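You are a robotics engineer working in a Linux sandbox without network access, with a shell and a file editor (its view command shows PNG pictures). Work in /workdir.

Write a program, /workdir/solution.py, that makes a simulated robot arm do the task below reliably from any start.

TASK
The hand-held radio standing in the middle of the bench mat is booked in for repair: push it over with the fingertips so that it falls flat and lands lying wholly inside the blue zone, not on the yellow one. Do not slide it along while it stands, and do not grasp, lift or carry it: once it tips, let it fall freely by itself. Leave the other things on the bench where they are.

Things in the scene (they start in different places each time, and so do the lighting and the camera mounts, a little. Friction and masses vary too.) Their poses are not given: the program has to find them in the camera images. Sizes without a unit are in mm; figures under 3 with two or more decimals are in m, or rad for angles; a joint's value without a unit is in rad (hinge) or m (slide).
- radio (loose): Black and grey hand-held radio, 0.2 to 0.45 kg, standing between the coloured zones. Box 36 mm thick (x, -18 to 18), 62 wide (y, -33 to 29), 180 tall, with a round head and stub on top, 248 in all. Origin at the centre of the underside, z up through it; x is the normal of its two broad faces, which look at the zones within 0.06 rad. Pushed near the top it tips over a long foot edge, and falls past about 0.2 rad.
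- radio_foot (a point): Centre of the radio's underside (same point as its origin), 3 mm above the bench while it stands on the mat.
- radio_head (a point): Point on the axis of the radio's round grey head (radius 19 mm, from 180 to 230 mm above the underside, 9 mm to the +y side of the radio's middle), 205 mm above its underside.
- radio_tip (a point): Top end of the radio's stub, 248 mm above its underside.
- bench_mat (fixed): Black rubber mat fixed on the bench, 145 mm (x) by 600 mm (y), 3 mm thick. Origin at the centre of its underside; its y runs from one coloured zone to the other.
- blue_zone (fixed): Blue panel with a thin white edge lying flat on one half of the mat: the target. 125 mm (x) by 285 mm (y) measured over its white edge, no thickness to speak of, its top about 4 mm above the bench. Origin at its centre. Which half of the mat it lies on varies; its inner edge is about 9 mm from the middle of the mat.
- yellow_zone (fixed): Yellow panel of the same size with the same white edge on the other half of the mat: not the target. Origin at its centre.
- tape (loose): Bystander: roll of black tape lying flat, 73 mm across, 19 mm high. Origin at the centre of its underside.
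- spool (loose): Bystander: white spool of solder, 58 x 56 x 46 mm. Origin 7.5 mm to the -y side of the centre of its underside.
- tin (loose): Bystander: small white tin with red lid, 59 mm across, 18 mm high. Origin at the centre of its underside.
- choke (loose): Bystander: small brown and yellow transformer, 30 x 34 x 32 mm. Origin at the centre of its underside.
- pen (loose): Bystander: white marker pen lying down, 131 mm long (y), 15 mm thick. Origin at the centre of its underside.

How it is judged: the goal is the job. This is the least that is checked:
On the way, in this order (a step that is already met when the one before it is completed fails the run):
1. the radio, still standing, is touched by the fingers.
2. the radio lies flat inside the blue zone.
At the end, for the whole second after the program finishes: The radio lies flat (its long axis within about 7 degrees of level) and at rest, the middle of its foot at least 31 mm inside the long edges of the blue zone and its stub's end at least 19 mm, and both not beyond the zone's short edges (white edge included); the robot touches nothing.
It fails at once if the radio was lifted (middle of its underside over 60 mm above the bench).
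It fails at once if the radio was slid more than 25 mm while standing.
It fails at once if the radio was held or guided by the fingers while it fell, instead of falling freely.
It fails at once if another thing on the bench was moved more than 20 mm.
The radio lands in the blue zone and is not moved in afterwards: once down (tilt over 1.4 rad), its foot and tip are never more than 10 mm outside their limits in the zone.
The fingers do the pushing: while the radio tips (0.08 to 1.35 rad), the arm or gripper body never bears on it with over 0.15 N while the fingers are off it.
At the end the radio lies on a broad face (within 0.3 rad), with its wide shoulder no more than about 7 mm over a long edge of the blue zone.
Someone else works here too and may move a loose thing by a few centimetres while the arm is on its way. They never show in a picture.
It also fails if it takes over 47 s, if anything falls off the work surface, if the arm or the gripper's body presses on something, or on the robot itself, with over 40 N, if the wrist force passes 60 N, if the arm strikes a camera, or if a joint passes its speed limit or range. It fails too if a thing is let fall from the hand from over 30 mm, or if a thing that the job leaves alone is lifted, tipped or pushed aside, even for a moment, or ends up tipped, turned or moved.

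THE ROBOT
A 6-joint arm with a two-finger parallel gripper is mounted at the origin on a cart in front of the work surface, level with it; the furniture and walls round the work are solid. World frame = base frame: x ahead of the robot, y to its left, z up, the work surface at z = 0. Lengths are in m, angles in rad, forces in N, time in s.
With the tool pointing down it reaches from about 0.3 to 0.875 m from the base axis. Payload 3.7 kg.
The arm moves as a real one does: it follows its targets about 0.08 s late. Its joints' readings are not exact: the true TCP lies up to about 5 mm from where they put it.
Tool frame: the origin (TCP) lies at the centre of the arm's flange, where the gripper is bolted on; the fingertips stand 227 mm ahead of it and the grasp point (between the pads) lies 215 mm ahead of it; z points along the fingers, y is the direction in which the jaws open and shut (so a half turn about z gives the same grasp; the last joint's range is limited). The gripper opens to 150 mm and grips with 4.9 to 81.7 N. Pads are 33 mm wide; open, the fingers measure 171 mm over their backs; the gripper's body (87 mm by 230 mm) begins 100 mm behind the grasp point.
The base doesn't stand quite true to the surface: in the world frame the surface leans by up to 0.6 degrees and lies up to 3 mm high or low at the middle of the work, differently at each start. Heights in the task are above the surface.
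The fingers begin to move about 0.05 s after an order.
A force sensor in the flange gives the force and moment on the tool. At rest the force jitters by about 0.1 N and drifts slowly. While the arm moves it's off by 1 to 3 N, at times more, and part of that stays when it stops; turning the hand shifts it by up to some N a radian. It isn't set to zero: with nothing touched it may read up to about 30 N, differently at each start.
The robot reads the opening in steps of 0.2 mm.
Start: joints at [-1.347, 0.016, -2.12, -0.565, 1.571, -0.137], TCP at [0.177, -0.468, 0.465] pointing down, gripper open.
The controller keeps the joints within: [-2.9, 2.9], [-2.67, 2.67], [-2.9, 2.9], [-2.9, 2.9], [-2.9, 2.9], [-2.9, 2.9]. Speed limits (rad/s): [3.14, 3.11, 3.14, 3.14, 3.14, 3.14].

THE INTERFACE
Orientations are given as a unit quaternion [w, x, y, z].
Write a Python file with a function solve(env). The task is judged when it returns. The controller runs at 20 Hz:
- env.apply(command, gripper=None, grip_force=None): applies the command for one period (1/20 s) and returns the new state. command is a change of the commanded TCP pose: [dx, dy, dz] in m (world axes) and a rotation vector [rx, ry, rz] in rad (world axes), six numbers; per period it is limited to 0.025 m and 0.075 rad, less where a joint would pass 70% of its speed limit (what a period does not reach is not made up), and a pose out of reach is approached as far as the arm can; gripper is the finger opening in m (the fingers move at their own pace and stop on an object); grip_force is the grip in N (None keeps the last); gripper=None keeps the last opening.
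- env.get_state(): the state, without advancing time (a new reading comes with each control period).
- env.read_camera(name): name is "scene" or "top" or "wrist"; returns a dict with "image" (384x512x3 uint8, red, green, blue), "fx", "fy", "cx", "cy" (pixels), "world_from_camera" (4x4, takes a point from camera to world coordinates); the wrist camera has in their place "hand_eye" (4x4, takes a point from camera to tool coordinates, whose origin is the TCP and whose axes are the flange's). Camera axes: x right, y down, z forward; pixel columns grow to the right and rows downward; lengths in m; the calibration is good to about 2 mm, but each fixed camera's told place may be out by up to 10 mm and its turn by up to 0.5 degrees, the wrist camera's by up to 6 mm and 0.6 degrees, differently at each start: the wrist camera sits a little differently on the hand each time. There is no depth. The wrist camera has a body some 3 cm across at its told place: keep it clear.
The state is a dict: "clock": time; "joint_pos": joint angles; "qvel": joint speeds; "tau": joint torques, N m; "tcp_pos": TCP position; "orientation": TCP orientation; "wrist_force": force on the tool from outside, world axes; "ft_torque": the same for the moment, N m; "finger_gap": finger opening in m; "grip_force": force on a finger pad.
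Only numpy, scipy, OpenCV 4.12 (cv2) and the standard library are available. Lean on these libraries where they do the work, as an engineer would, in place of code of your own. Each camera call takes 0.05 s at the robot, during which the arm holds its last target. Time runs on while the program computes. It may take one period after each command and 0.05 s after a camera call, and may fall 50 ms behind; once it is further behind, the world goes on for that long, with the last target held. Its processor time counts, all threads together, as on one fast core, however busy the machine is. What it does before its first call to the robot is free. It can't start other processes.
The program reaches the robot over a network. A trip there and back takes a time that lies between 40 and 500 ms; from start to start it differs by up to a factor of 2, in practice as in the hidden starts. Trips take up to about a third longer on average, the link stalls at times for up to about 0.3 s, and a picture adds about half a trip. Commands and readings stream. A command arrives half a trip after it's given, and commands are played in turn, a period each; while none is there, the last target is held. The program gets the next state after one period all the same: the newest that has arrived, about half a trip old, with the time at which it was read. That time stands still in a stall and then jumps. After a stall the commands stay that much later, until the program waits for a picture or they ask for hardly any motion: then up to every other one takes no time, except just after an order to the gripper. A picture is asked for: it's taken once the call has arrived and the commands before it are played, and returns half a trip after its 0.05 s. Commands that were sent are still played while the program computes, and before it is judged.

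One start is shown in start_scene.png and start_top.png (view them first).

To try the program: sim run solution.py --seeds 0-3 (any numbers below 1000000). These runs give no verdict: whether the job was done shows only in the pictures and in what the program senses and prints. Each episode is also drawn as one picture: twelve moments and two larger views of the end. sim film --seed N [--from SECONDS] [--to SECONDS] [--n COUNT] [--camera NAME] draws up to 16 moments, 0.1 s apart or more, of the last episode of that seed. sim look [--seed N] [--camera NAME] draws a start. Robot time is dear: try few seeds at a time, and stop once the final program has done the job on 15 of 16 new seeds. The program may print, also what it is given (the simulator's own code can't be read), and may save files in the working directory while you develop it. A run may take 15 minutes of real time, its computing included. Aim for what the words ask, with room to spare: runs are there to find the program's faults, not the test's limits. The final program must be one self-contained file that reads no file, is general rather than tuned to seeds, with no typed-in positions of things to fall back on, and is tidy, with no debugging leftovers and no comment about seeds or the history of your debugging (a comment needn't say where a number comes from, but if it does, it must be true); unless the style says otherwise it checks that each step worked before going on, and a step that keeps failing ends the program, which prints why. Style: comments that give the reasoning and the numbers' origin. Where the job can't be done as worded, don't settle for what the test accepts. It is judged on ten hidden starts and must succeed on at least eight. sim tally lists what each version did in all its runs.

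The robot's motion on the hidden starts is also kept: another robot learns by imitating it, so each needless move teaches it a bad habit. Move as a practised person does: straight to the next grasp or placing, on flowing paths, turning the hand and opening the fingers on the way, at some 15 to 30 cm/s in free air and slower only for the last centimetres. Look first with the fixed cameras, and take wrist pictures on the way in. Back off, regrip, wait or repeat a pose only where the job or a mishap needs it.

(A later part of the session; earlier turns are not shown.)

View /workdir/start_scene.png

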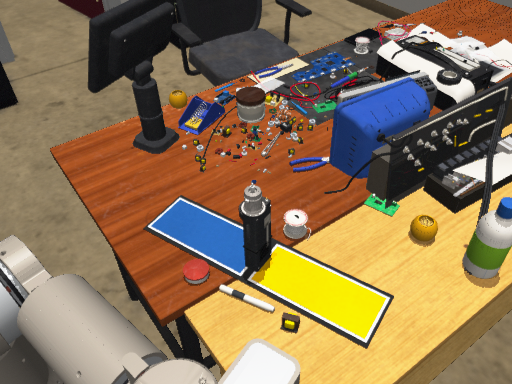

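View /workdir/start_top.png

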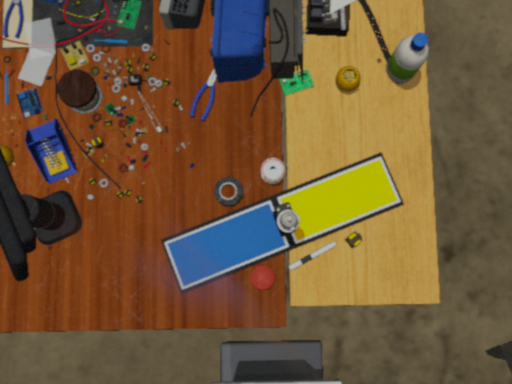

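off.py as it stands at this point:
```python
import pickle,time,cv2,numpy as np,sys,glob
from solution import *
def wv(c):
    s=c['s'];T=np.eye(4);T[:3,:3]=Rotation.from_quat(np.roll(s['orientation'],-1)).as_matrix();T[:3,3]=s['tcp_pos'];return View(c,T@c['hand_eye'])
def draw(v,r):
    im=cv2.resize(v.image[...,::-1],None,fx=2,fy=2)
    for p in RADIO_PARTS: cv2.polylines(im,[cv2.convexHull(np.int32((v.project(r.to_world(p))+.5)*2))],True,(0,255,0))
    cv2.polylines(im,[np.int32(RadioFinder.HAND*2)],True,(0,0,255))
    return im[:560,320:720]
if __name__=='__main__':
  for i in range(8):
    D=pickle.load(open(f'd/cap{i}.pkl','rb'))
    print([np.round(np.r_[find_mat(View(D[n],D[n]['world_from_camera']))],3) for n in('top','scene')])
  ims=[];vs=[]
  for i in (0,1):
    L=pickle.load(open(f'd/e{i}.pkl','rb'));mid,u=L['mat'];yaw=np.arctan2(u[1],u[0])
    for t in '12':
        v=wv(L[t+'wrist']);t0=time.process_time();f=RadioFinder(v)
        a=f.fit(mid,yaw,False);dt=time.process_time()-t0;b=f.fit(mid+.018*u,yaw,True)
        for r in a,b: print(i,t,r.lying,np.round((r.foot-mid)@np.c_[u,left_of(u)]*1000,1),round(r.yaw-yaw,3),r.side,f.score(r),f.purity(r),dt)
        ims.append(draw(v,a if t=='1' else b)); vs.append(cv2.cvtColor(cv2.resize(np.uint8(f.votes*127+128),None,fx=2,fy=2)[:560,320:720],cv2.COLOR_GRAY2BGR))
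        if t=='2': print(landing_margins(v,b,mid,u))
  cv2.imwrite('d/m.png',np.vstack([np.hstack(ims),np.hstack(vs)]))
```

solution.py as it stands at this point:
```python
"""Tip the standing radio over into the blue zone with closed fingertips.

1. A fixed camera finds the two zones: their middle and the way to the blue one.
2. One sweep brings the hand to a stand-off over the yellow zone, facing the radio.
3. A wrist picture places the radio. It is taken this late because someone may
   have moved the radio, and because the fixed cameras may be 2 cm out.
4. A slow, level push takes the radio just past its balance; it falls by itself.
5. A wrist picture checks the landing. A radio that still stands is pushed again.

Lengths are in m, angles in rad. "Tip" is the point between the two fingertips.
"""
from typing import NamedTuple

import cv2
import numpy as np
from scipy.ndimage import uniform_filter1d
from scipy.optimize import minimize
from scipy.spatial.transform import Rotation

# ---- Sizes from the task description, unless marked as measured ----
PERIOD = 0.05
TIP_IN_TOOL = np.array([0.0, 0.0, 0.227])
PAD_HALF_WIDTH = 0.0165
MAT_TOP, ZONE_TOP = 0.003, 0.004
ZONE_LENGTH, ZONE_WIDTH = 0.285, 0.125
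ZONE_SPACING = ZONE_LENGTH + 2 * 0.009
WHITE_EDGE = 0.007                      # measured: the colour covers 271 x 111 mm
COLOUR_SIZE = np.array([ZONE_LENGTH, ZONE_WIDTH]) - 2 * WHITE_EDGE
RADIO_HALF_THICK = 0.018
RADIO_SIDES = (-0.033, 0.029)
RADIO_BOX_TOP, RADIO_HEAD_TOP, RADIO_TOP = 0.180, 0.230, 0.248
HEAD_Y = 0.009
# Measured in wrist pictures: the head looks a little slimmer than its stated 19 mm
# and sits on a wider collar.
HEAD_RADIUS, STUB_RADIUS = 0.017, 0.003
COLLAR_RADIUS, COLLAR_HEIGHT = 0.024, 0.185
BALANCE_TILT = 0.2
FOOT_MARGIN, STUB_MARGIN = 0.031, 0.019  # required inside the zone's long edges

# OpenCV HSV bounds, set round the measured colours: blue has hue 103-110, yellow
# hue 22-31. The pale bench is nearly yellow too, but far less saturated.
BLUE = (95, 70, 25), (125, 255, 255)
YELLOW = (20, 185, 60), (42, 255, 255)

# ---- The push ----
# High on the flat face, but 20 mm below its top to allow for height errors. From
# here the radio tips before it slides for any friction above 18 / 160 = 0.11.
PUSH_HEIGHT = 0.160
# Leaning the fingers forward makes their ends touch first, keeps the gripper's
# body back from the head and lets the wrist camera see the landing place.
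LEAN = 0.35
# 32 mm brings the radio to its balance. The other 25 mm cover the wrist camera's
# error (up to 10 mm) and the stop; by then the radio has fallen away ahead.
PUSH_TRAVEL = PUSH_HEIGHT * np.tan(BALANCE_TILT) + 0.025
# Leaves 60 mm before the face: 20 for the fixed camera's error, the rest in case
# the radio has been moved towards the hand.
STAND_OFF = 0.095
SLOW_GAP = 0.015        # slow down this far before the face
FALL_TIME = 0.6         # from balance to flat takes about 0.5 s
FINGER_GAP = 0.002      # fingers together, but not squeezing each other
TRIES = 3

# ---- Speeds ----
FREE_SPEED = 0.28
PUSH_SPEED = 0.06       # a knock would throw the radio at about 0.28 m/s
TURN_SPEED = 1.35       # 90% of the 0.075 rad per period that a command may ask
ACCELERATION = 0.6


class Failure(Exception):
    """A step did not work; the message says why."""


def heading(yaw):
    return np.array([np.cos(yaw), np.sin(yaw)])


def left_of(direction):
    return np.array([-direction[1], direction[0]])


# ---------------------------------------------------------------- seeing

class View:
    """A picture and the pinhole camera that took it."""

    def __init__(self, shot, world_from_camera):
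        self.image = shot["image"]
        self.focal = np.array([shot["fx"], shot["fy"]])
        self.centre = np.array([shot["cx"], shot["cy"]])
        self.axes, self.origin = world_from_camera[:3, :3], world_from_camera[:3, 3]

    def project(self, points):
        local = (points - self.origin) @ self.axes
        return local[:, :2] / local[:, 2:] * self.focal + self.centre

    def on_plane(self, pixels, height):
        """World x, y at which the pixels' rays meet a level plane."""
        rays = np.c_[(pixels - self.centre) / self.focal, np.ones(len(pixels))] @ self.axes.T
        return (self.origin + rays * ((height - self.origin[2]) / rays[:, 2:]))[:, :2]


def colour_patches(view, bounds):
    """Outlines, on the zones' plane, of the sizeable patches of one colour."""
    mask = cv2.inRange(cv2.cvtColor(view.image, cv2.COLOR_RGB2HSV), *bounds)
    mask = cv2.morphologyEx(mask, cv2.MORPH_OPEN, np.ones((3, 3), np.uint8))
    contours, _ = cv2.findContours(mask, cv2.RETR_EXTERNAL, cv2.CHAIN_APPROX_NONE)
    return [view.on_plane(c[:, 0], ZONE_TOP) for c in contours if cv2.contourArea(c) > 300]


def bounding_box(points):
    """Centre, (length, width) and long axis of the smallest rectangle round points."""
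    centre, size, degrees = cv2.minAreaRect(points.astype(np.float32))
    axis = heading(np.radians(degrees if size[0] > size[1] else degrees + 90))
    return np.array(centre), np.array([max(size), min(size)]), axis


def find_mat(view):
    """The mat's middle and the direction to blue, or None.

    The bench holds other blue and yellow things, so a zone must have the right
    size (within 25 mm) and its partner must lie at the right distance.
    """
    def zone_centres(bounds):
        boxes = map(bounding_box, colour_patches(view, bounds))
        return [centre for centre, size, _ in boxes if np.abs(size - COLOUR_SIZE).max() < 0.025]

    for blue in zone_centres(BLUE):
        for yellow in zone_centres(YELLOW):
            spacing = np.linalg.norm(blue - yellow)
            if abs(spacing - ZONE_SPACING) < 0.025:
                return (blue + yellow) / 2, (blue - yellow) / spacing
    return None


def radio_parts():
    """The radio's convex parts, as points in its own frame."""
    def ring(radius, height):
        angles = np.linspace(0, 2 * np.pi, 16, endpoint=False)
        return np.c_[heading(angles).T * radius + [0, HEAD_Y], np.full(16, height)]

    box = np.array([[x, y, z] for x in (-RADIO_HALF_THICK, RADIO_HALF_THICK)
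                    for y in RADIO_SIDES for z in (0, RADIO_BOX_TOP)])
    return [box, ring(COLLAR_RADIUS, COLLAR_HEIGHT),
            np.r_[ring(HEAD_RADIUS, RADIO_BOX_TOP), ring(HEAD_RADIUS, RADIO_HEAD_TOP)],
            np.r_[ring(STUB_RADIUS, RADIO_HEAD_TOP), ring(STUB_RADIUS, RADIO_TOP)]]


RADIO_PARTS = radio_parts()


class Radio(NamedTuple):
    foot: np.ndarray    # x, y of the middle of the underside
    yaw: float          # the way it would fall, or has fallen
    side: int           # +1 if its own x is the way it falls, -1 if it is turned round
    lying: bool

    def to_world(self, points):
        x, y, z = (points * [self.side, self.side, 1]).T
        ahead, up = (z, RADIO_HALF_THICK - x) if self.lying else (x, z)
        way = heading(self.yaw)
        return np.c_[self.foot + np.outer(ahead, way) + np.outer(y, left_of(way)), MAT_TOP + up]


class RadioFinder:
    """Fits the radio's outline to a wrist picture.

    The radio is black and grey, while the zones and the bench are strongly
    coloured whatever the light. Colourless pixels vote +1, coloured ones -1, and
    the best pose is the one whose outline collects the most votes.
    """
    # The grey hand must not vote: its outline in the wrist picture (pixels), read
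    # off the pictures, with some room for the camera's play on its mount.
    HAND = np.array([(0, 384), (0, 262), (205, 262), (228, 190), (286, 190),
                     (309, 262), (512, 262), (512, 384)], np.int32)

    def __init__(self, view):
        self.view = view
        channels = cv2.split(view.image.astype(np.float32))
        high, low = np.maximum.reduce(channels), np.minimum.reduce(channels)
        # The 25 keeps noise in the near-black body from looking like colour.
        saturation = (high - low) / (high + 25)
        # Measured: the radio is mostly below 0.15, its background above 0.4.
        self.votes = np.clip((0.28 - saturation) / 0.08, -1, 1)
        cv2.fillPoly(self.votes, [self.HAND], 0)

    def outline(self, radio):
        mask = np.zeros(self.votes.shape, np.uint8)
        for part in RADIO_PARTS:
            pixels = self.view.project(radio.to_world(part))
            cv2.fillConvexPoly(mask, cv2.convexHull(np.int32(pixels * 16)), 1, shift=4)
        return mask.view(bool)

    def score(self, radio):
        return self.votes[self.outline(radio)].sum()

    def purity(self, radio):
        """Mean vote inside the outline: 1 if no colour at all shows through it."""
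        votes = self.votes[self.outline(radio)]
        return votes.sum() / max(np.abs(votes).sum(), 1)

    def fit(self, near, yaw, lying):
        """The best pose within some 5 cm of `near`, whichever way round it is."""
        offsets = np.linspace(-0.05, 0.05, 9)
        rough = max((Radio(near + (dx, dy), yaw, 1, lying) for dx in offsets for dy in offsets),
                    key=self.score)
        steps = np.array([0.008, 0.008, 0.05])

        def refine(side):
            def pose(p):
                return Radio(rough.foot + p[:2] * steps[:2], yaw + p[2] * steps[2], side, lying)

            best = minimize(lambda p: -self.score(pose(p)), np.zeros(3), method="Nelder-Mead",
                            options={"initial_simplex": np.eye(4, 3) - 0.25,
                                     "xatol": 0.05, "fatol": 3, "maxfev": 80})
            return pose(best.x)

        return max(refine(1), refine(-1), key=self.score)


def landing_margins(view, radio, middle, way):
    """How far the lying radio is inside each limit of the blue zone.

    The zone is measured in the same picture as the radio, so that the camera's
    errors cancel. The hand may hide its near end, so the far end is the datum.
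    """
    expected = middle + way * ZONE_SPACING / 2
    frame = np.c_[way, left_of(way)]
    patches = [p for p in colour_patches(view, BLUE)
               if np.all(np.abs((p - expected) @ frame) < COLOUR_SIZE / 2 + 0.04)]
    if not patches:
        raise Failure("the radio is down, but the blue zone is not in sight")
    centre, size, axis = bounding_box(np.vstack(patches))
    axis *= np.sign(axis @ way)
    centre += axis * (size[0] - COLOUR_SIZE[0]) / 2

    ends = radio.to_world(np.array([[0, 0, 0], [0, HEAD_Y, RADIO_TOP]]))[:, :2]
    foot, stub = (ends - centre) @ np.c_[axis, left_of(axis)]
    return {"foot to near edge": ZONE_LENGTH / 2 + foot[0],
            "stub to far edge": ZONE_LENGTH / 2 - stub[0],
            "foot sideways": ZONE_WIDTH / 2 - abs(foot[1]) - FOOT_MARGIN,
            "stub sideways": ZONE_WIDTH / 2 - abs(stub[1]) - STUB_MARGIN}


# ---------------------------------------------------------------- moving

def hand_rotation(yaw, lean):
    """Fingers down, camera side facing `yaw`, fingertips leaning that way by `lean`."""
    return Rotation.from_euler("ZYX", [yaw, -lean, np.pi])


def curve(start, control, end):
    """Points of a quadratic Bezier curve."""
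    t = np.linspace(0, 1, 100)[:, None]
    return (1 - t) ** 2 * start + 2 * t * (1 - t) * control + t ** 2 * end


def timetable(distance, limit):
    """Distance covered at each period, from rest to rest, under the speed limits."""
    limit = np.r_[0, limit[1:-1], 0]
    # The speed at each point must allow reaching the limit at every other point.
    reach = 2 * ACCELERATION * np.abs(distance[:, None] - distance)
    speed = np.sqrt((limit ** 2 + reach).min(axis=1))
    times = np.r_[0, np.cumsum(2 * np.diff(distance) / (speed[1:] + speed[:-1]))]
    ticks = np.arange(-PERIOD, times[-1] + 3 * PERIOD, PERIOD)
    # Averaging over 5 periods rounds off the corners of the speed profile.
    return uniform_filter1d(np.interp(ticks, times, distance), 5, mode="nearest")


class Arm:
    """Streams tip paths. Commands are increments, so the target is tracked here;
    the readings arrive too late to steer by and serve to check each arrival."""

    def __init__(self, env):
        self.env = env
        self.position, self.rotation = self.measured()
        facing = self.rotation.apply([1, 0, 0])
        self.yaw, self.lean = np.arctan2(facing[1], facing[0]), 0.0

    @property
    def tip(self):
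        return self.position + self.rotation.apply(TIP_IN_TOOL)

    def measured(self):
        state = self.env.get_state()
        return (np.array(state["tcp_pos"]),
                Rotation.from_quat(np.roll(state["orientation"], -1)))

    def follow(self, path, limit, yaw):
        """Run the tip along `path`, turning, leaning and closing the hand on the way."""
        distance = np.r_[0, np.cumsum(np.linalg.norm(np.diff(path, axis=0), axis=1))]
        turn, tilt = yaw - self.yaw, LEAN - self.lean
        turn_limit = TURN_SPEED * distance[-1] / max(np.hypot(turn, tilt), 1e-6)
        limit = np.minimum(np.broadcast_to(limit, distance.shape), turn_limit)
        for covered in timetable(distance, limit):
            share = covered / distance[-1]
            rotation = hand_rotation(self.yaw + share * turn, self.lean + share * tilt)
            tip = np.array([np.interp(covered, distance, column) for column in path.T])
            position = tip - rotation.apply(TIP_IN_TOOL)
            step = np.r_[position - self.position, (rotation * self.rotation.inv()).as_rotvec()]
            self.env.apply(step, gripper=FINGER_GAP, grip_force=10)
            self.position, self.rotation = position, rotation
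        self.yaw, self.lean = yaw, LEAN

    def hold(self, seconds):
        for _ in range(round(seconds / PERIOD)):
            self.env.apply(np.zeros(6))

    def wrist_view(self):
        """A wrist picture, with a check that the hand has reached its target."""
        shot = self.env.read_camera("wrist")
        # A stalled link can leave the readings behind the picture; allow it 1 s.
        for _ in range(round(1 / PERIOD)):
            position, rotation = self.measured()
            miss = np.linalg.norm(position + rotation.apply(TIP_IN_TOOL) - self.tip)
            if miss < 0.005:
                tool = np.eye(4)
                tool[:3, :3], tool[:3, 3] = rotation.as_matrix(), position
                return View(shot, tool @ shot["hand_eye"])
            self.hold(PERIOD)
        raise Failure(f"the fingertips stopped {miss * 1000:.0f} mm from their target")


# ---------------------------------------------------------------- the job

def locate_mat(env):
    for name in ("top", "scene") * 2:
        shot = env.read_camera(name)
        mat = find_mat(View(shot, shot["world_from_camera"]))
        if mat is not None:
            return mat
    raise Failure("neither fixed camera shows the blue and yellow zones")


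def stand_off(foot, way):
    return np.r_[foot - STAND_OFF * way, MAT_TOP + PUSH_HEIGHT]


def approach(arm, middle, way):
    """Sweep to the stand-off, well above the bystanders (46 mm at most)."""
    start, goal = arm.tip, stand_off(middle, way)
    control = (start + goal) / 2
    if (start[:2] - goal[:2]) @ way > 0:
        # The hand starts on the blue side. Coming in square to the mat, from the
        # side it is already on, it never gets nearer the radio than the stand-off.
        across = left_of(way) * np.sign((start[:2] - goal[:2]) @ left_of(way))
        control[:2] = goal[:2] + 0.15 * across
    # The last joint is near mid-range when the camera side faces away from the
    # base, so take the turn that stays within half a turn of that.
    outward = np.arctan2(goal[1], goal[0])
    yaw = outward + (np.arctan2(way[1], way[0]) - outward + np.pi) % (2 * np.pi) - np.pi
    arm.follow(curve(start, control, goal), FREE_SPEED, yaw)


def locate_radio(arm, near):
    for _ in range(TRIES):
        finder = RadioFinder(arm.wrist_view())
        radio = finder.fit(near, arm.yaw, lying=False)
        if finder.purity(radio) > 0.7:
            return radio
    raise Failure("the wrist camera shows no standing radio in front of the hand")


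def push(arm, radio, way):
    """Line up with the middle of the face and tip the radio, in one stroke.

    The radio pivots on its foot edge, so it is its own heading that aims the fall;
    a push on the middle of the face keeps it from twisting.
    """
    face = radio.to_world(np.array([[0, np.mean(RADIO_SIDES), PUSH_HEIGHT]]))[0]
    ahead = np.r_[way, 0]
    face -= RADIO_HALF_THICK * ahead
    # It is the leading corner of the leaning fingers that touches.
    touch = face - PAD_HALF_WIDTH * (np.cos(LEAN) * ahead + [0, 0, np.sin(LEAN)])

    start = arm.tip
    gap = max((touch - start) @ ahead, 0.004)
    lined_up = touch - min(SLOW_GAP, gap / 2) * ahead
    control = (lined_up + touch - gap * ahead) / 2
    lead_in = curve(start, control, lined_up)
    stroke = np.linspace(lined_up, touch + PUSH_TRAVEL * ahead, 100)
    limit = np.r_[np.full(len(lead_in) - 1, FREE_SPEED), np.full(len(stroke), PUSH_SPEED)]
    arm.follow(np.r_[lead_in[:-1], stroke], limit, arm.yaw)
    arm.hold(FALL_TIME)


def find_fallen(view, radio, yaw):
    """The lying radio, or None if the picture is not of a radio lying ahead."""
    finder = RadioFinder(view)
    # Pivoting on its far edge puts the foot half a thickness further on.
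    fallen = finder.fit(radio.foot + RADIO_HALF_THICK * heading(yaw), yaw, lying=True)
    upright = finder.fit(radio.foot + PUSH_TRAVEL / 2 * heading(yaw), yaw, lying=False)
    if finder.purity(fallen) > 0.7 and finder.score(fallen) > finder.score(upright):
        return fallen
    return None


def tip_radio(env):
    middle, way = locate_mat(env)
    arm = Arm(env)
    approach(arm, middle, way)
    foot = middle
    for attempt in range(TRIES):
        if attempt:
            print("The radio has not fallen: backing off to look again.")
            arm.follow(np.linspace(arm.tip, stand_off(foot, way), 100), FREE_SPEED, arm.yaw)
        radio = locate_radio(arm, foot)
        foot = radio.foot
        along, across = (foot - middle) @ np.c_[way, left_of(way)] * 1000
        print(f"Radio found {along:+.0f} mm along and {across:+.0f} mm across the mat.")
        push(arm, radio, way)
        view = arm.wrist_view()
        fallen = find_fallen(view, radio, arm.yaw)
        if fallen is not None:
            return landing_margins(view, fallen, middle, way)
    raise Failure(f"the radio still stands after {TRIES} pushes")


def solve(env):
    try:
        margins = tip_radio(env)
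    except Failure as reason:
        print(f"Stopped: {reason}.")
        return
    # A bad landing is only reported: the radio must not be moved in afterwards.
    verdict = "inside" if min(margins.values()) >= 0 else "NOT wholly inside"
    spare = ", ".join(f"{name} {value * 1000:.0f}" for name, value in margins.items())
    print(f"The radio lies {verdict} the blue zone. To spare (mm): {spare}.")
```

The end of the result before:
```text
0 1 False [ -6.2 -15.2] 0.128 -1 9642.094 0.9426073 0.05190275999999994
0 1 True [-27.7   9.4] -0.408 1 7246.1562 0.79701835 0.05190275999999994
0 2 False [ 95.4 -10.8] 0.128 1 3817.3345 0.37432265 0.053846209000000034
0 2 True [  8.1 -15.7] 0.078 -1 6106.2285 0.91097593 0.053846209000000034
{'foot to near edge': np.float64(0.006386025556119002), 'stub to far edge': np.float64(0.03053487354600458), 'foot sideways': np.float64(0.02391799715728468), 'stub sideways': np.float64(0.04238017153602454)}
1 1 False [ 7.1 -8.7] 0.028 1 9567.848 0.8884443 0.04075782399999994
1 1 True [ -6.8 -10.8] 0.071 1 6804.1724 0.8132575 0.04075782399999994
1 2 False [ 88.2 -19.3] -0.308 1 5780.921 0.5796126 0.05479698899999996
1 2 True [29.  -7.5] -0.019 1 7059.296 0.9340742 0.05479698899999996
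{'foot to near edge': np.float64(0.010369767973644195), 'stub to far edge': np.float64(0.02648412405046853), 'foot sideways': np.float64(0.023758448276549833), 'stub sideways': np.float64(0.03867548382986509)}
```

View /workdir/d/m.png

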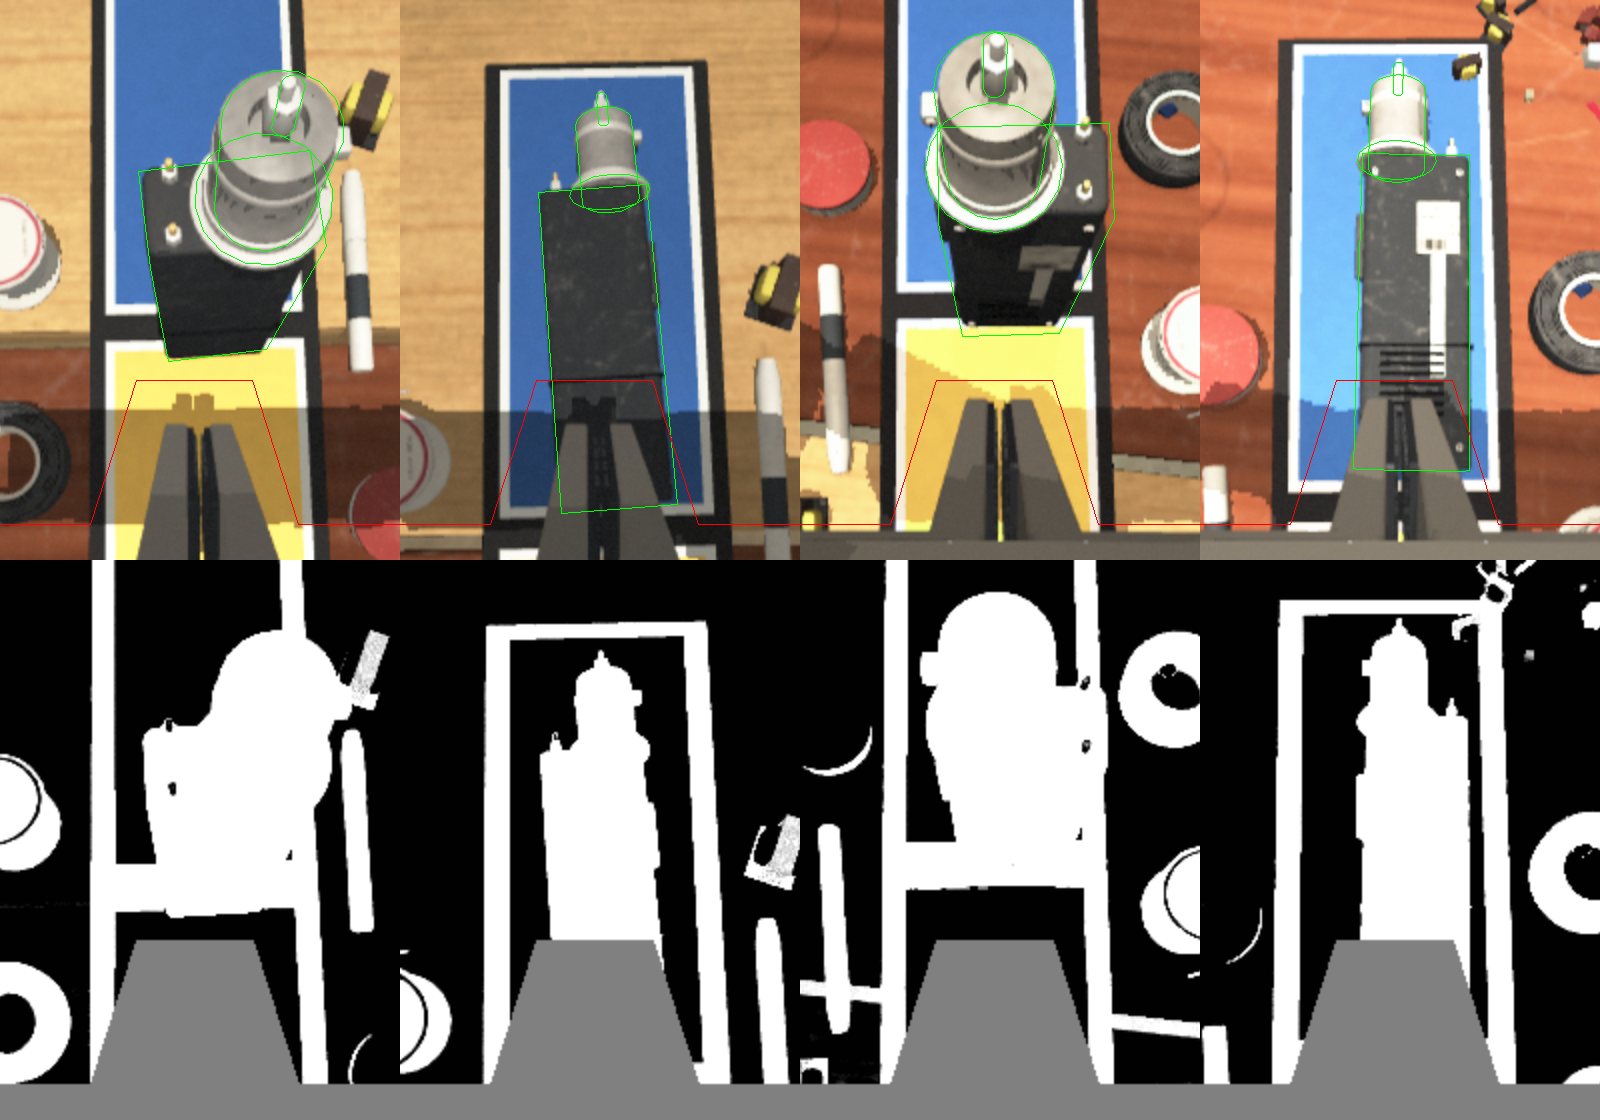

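```bash
cd /workdir; cat > wrap_tail.py <<'E'

_solve=solve
def solve(env):
    import pickle,os
    log={'shots':[],'st':[]}
    class W:
        def get_state(s): return env.get_state()
        def apply(s,c,**k):
            st=env.apply(c,**k); log['st'].append((np.array(c),st)); return st
        def read_camera(s,n):
            c=env.read_camera(n); log['shots'].append(dict(c,s=env.get_state(),name=n)); return c
    _solve(W()); print('t',env.get_state()['clock'])
    log['end']=env.read_camera('scene')
    i=0
    while os.path.exists(f'd/r{i}.pkl'): i+=1
    print('log',i); pickle.dump(log,open(f'd/r{i}.pkl','wb'))
E
cat solution.py wrap_tail.py > dev.py; sim run dev.py --seeds 1-4; sim run dev.py --seeds 6
```

```text
seed 1: ran (8.26 s, 0.13 s of it while the program computed)
  peaks (forces smoothed over 0.04 s; joint_speed as a share of its limit): {'wrist_N': 0.89, 'joint_speed': 0.32}
  printed:
    Radio found +11 mm along and +11 mm across the mat.
    The radio lies inside the blue zone. To spare (mm): foot to near edge 9, stub to far edge 28, foot sideways 28, stub sideways 31.
    t 6.7083
    log 1
seed 2: ran (8.27 s, 0.13 s of it while the program computed)
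  peaks (forces smoothed over 0.04 s; joint_speed as a share of its limit): {'wrist_N': 0.86, 'joint_speed': 0.34}
  printed:
    Radio found -5 mm along and -8 mm across the mat.
    The radio lies inside the blue zone. To spare (mm): foot to near edge 10, stub to far edge 27, foot sideways 29, stub sideways 31.
    t 6.5917
    log 2
seed 3: ran (8.07 s, 0.13 s of it while the program computed)
  peaks (forces smoothed over 0.04 s; joint_speed as a share of its limit): {'wrist_N': 0.84, 'joint_speed': 0.32}
  printed:
    Radio found -16 mm along and +2 mm across the mat.
    The radio lies inside the blue zone. To spare (mm): foot to near edge 6, stub to far edge 31, foot sideways 31, stub sideways 34.
    t 6.3667
    log 0
seed 4: ran (8.21 s, 0.09 s of it while the program computed)
  peaks (forces smoothed over 0.04 s; joint_speed as a share of its limit): {'wrist_N': 1.21, 'joint_speed': 0.33}
  printed:
    Radio found -1 mm along and +14 mm across the mat.
    The radio lies NOT wholly inside the blue zone. To spare (mm): foot to near edge 1, stub to far edge 37, foot sideways -3, stub sideways 35.
    t 6.6
    log 3
seed 1 drawn, picture: /workdir/pics/film_14_1.png
seed 2 drawn, picture: /workdir/pics/film_14_2.png
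seed 3 drawn, picture: /workdir/pics/film_14_3.png
seed 4 drawn, picture: /workdir/pics/film_14_4.png
4 run
seed 6: ran (8.16 s, 0.08 s of it while the program computed)
  peaks (forces smoothed over 0.04 s; joint_speed as a share of its limit): {'wrist_N': 0.89, 'joint_speed': 0.31}
  printed:
    Radio found +11 mm along and -9 mm across the mat.
    The radio lies NOT wholly inside the blue zone. To spare (mm): foot to near edge 9, stub to far edge 28, foot sideways -3, stub sideways 30.
    t 6.4583
    log 4
seed 6 drawn, picture: /workdir/pics/film_15_6.png
1 run
```

```bash
cd /workdir; cat > off2.py <<'E'
import pickle,sys,cv2,numpy as np
from solution import *
from off import wv,draw
cols=[]
for i in sys.argv[1:]:
    L=pickle.load(open(f'd/r{i}.pkl','rb'));S=L['shots'];mid,u=find_mat(View(S[0],S[0]['world_from_camera']));yaw=np.arctan2(u[1],u[0])
    v=wv(S[1]);f=RadioFinder(v);a=f.fit(mid,yaw,False);v2=wv(S[-1]);b=find_fallen(v2,a,yaw)
    print(i,np.round((a.foot-mid)@np.c_[u,left_of(u)]*1000),round(a.yaw-yaw,3),a.side,round(f.purity(a),2),np.round((b.foot-mid)@np.c_[u,left_of(u)]*1000),round(b.yaw-yaw,3),b.side,round(RadioFinder(v2).purity(b),2),{k:round(x*1000) for k,x in landing_margins(v2,b,mid,u).items()})
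    cols.append(np.vstack([draw(v,a),draw(v2,b)]))
cv2.imwrite('d/m.png',np.hstack(cols))
E
python3 off2.py 0 1 2 3 4
```

View /workdir/d/m.png

View /workdir/pics/film_14_4.png

```text
0 [-16.   2.] -0.07 -1 0.93 [-2.  0.] 0.007 -1 0.93 {'foot to near edge': 6, 'stub to far edge': 31, 'foot sideways': 31, 'stub sideways': 34}
1 [11. 11.] -0.002 -1 0.86 [24.  7.] -0.018 -1 0.95 {'foot to near edge': 9, 'stub to far edge': 28, 'foot sideways': 28, 'stub sideways': 31}
2 [-5. -8.] -0.059 -1 0.89 [  9. -10.] 0.076 -1 0.9 {'foot to near edge': 10, 'stub to far edge': 27, 'foot sideways': 29, 'stub sideways': 31}
3 [-1. 14.] -0.046 -1 0.89 [12. 40.] -0.048 -1 0.8 {'foot to near edge': 1, 'stub to far edge': 37, 'foot sideways': -3, 'stub sideways': 35}
4 [11. -9.] -0.002 1 0.96 [ 31. -34.] 0.053 1 0.88 {'foot to near edge': 9, 'stub to far edge': 28, 'foot sideways': -3, 'stub sideways': 30}
```

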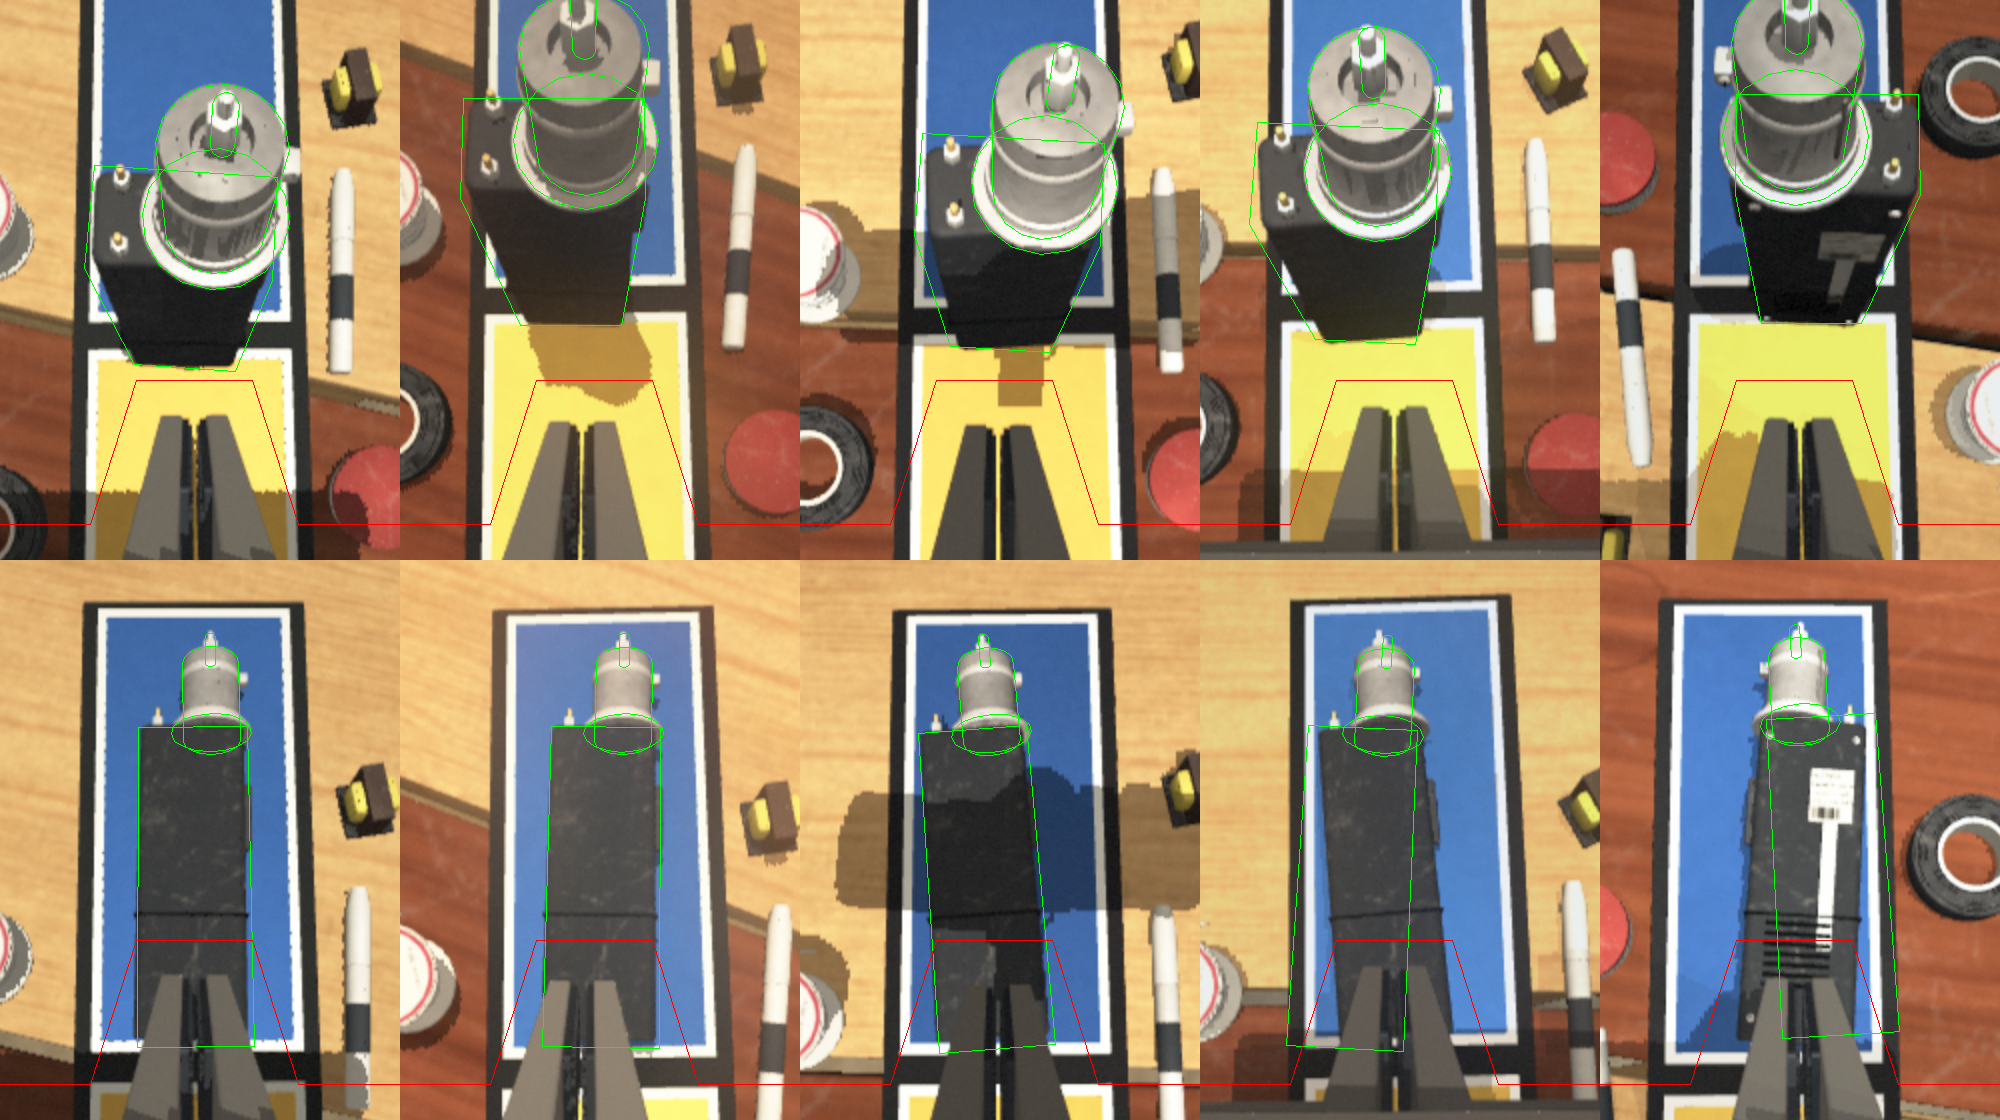

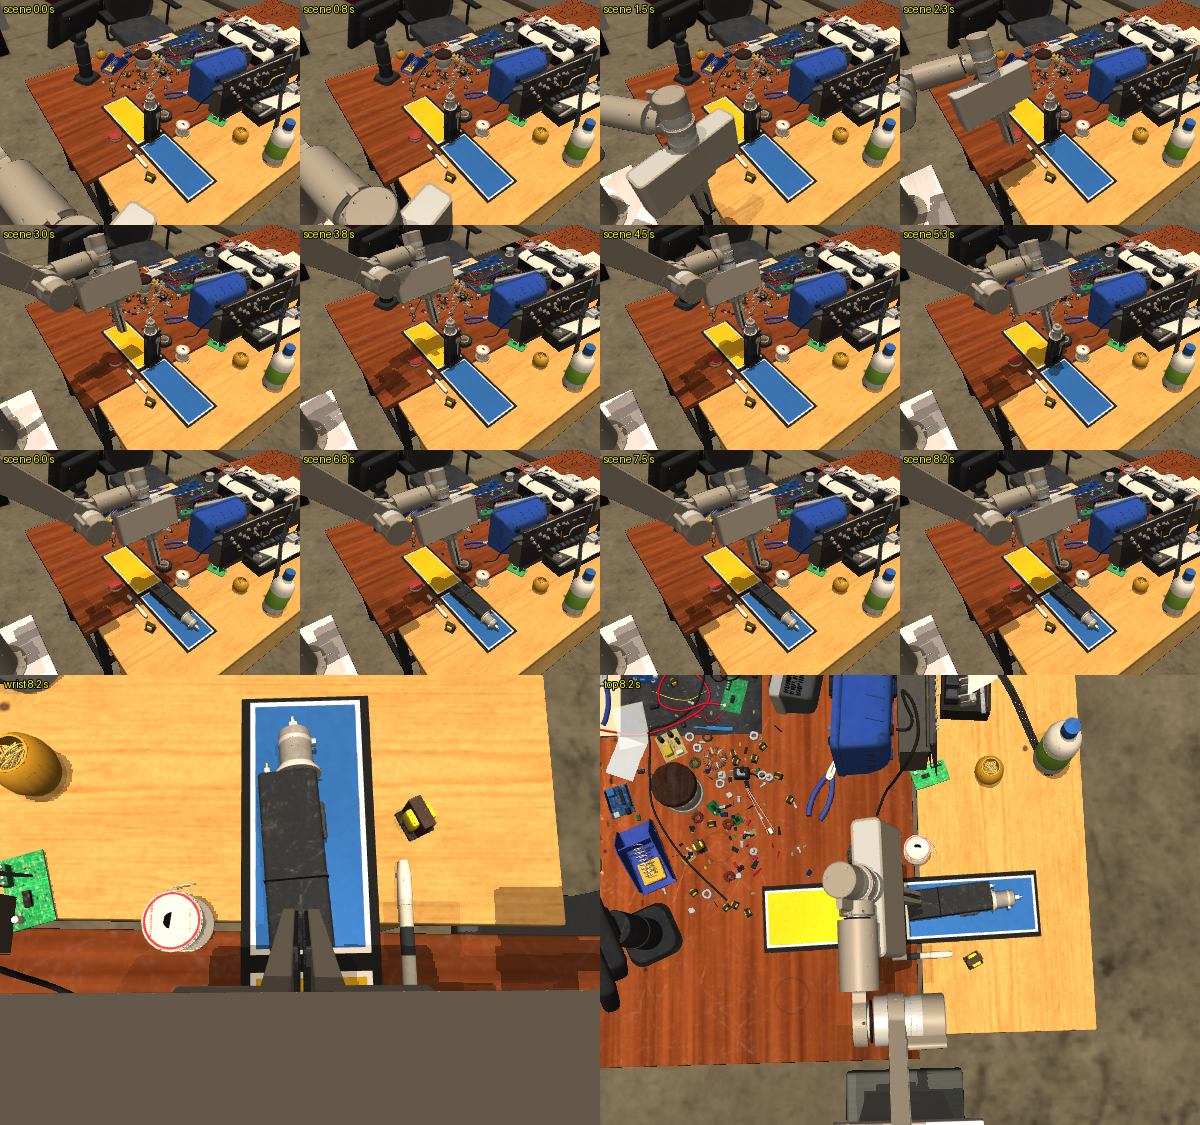

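```bash
cd /workdir; python3 - <<'E'
s=open('solution.py').read()
def R(a,b):
    global s
    assert a in s,a
    s=s.replace(a,b)
R('''        self.votes = np.clip((0.28 - saturation) / 0.08, -1, 1)
''','''        votes = np.clip((0.28 - saturation) / 0.08, -1, 1)
        # Fill specks, then drop the colourless strips that would attract the outline:
        # the mat's rim and the pen are under 19 pixels wide, the radio's head is over.
        votes = cv2.morphologyEx(votes, cv2.MORPH_CLOSE, np.ones((3, 3), np.uint8))
        self.votes = cv2.morphologyEx(votes, cv2.MORPH_OPEN, np.ones((19, 19), np.uint8))
''')
a=s.index("        offsets = np.linspace(-0.05"); b=s.index("def landing_margins")
s=s[:a]+'''        offsets = np.linspace(-0.05, 0.05, 9)
        steps = np.array([0.012, 0.012, 0.08])      # x, y, yaw: each about a grid cell

        def best_with(side):
            rough = max((Radio(near + (dx, dy), yaw, side, lying)
                         for dx in offsets for dy in offsets), key=self.score)

            def pose(p):
                return Radio(rough.foot + p[:2] * steps[:2], yaw + p[2] * steps[2], side, lying)

            best = minimize(lambda p: -self.score(pose(p)), np.zeros(3), method="Nelder-Mead",
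                            options={"initial_simplex": np.eye(4, 3) - 0.25,
                                     "xatol": 0.03, "fatol": 3, "maxfev": 120})
            return pose(best.x)

        return max(best_with(1), best_with(-1), key=self.score)


'''+s[b:]
R("SLOW_GAP = 0.015 ","LOOK_RISE = 0.025       # stand off this much higher, to get the head in the picture\nSLOW_GAP = 0.015 ")
R("MAT_TOP + PUSH_HEIGHT]","MAT_TOP + PUSH_HEIGHT + LOOK_RISE]")
open('solution.py','w').write(s)
E
python3 off2.py 0 1 2 3 4;cp d/m.png d/m1.png; python3 off.py | tail -10
```

View /workdir/d/m1.png

```text
0 [-17.   1.] 0.004 -1 0.93 [-4.  0.] 0.007 -1 0.91 {'foot to near edge': 4, 'stub to far edge': 33, 'foot sideways': 31, 'stub sideways': 34}
1 [ 9. 12.] 0.0 -1 0.86 [24.  7.] -0.016 -1 0.93 {'foot to near edge': 9, 'stub to far edge': 28, 'foot sideways': 28, 'stub sideways': 31}
2 [-4. -8.] -0.071 -1 0.88 [  7. -10.] 0.079 -1 0.88 {'foot to near edge': 8, 'stub to far edge': 29, 'foot sideways': 29, 'stub sideways': 31}
3 [-2. 14.] 0.0 -1 0.87 [12. 10.] 0.09 -1 0.9 {'foot to near edge': 2, 'stub to far edge': 35, 'foot sideways': 27, 'stub sideways': 30}
4 [11. -9.] -0.107 1 0.94 [ 28. -10.] -0.061 1 0.94 {'foot to near edge': 7, 'stub to far edge': 30, 'foot sideways': 21, 'stub sideways': 26}
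0 1 False [ -6.8 -14.6] 0.123 -1 9428.771 0.9277624 0.06511352500000012
0 1 True [-28.6  16.6] -0.475 1 6659.3105 0.7220318 0.06511352500000012
0 2 False [ -9.4 -23.5] -0.006 1 84.0 0.6268657 0.05531962899999998
0 2 True [  7.9 -13.9] 0.07 -1 5913.992 0.8857939 0.05531962899999998
{'foot to near edge': np.float64(0.006197351520624755), 'stub to far edge': np.float64(0.030680063075639183), 'foot sideways': np.float64(0.025751343335228827), 'stub sideways': np.float64(0.042243849602971936)}
1 1 False [ 6.5 -9.2] 0.012 1 9438.299 0.8845224 0.06854286300000001
1 1 True [ -5.4 -14.9] 0.073 -1 6819.7617 0.820903 0.06854286300000001
1 2 False [7.6 4.1] 0.06 -1 279.0 1.0 0.06462083499999993
1 2 True [28.  -8.5] -0.011 1 6778.5693 0.89413947 0.06462083499999993
{'foot to near edge': np.float64(0.00934976627207093), 'stub to far edge': np.float64(0.027537134447497294), 'foot sideways': np.float64(0.02273923201653081), 'stub sideways': np.float64(0.03972821642807024)}
```

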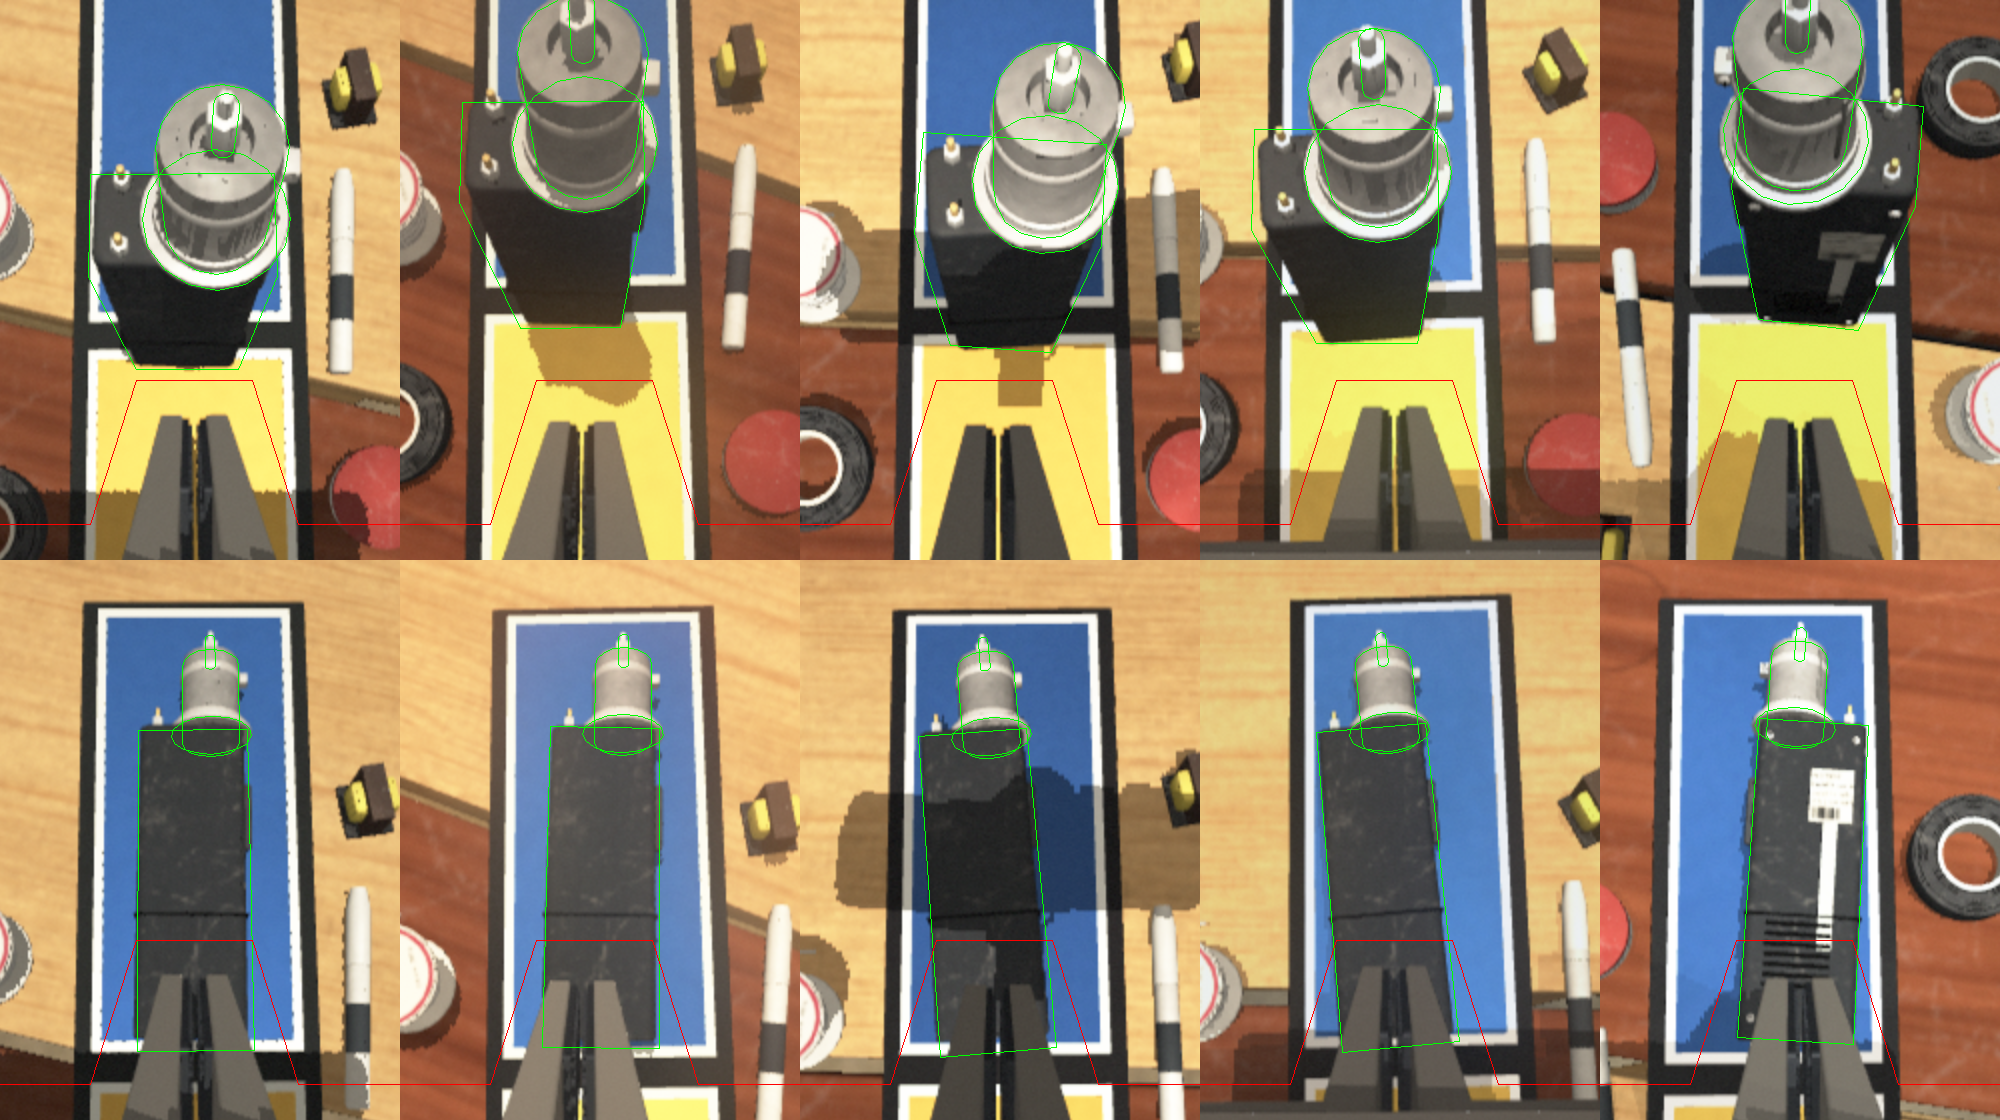

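```bash
cd /workdir; python3 - <<'E'
s=open('solution.py').read()
def R(a,b):
    global s
    assert a in s,a
    s=s.replace(a,b)
R('''        """Mean vote inside the outline: 1 if no colour at all shows through it."""
        votes = self.votes[self.outline(radio)]
        return votes.sum() / max(np.abs(votes).sum(), 1)
''','''        """Mean vote inside the outline: 1 if no colour at all shows through it.

        An outline that is mostly hidden by the hand proves little and scores low.
        """
        votes = self.votes[self.outline(radio)]
        return votes.sum() / max(np.count_nonzero(votes), 0.7 * votes.size, 1)
''')
R("finder.purity(radio) > 0.7","finder.purity(radio) > MIN_PURITY")
R("finder.purity(fallen) > 0.7","finder.purity(fallen) > MIN_PURITY")
R("\n# ---- The push ----","MIN_PURITY = 0.6        # true fits of the radio's outline measure 0.85 to 0.95\nLANDING_ERROR = 0.004   # how well the landing is measured, judged from the pictures\n\n# ---- The push ----")
R("FALL_TIME = 0.6         # from balance to flat takes about 0.5 s","FALL_TIME = 0.5         # from balance to flat takes about this long")
R('''    verdict = "inside" if min(margins.values()) >= 0 else "NOT wholly inside"
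''','''    least = min(margins.values())
    verdict = ("inside" if least > LANDING_ERROR else
               "close to a limit of" if least > -LANDING_ERROR else "NOT wholly inside")
''')
R('''mm along and {across:+.0f} mm across the mat.")''','''mm along and {across:+.0f} mm across from the mat's middle.")''')
R('''print(f"Radio found {along''','''print(f"Radio seen {along''')
open('solution.py','w').write(s)
E
cat > t_a.py <<'E'

_lm=locate_mat
def locate_mat(env):
    m,w=_lm(env); return m+0.03*left_of(w)-0.02*w,w
_push=push; _n=[0]
def push(arm,radio,way):
    global PUSH_TRAVEL
    keep=PUSH_TRAVEL
    if not _n[0]: PUSH_TRAVEL=0.010
    _n[0]+=1; _push(arm,radio,way); PUSH_TRAVEL=keep
E
cat > t_b.py <<'E'

_lm=locate_mat
def locate_mat(env):
    m,w=_lm(env); return m-0.03*left_of(w)+0.025*w,w
E
cat solution.py t_a.py wrap_tail.py > dev.py; sim run dev.py --seeds 7;cat solution.py t_b.py wrap_tail.py > dev.py; sim run dev.py --seeds 8
```

```text
seed 7: ran (12.11 s, 0.34 s of it while the program computed)
  peaks (forces smoothed over 0.04 s; joint_speed as a share of its limit): {'wrist_N': 0.91, 'joint_speed': 0.33}
  printed:
    Radio seen +20 mm along and -35 mm across from the mat's middle.
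    The radio has not fallen: backing off to look again.
    Radio seen +17 mm along and -36 mm across from the mat's middle.
    The radio lies inside the blue zone. To spare (mm): foot to near edge 8, stub to far edge 29, foot sideways 31, stub sideways 36.
    t 10.4833
    log 5
seed 7 drawn, picture: /workdir/pics/film_16_7.png
1 run
seed 8: ran (8.34 s, 0.2 s of it while the program computed)
  peaks (forces smoothed over 0.04 s; joint_speed as a share of its limit): {'wrist_N': 2.75, 'joint_speed': 0.29}
  printed:
    Radio seen -19 mm along and +35 mm across from the mat's middle.
    The radio lies inside the blue zone. To spare (mm): foot to near edge 10, stub to far edge 27, foot sideways 27, stub sideways 41.
    t 6.7167
    log 6
seed 8 drawn, picture: /workdir/pics/film_17_8.png
1 run
```

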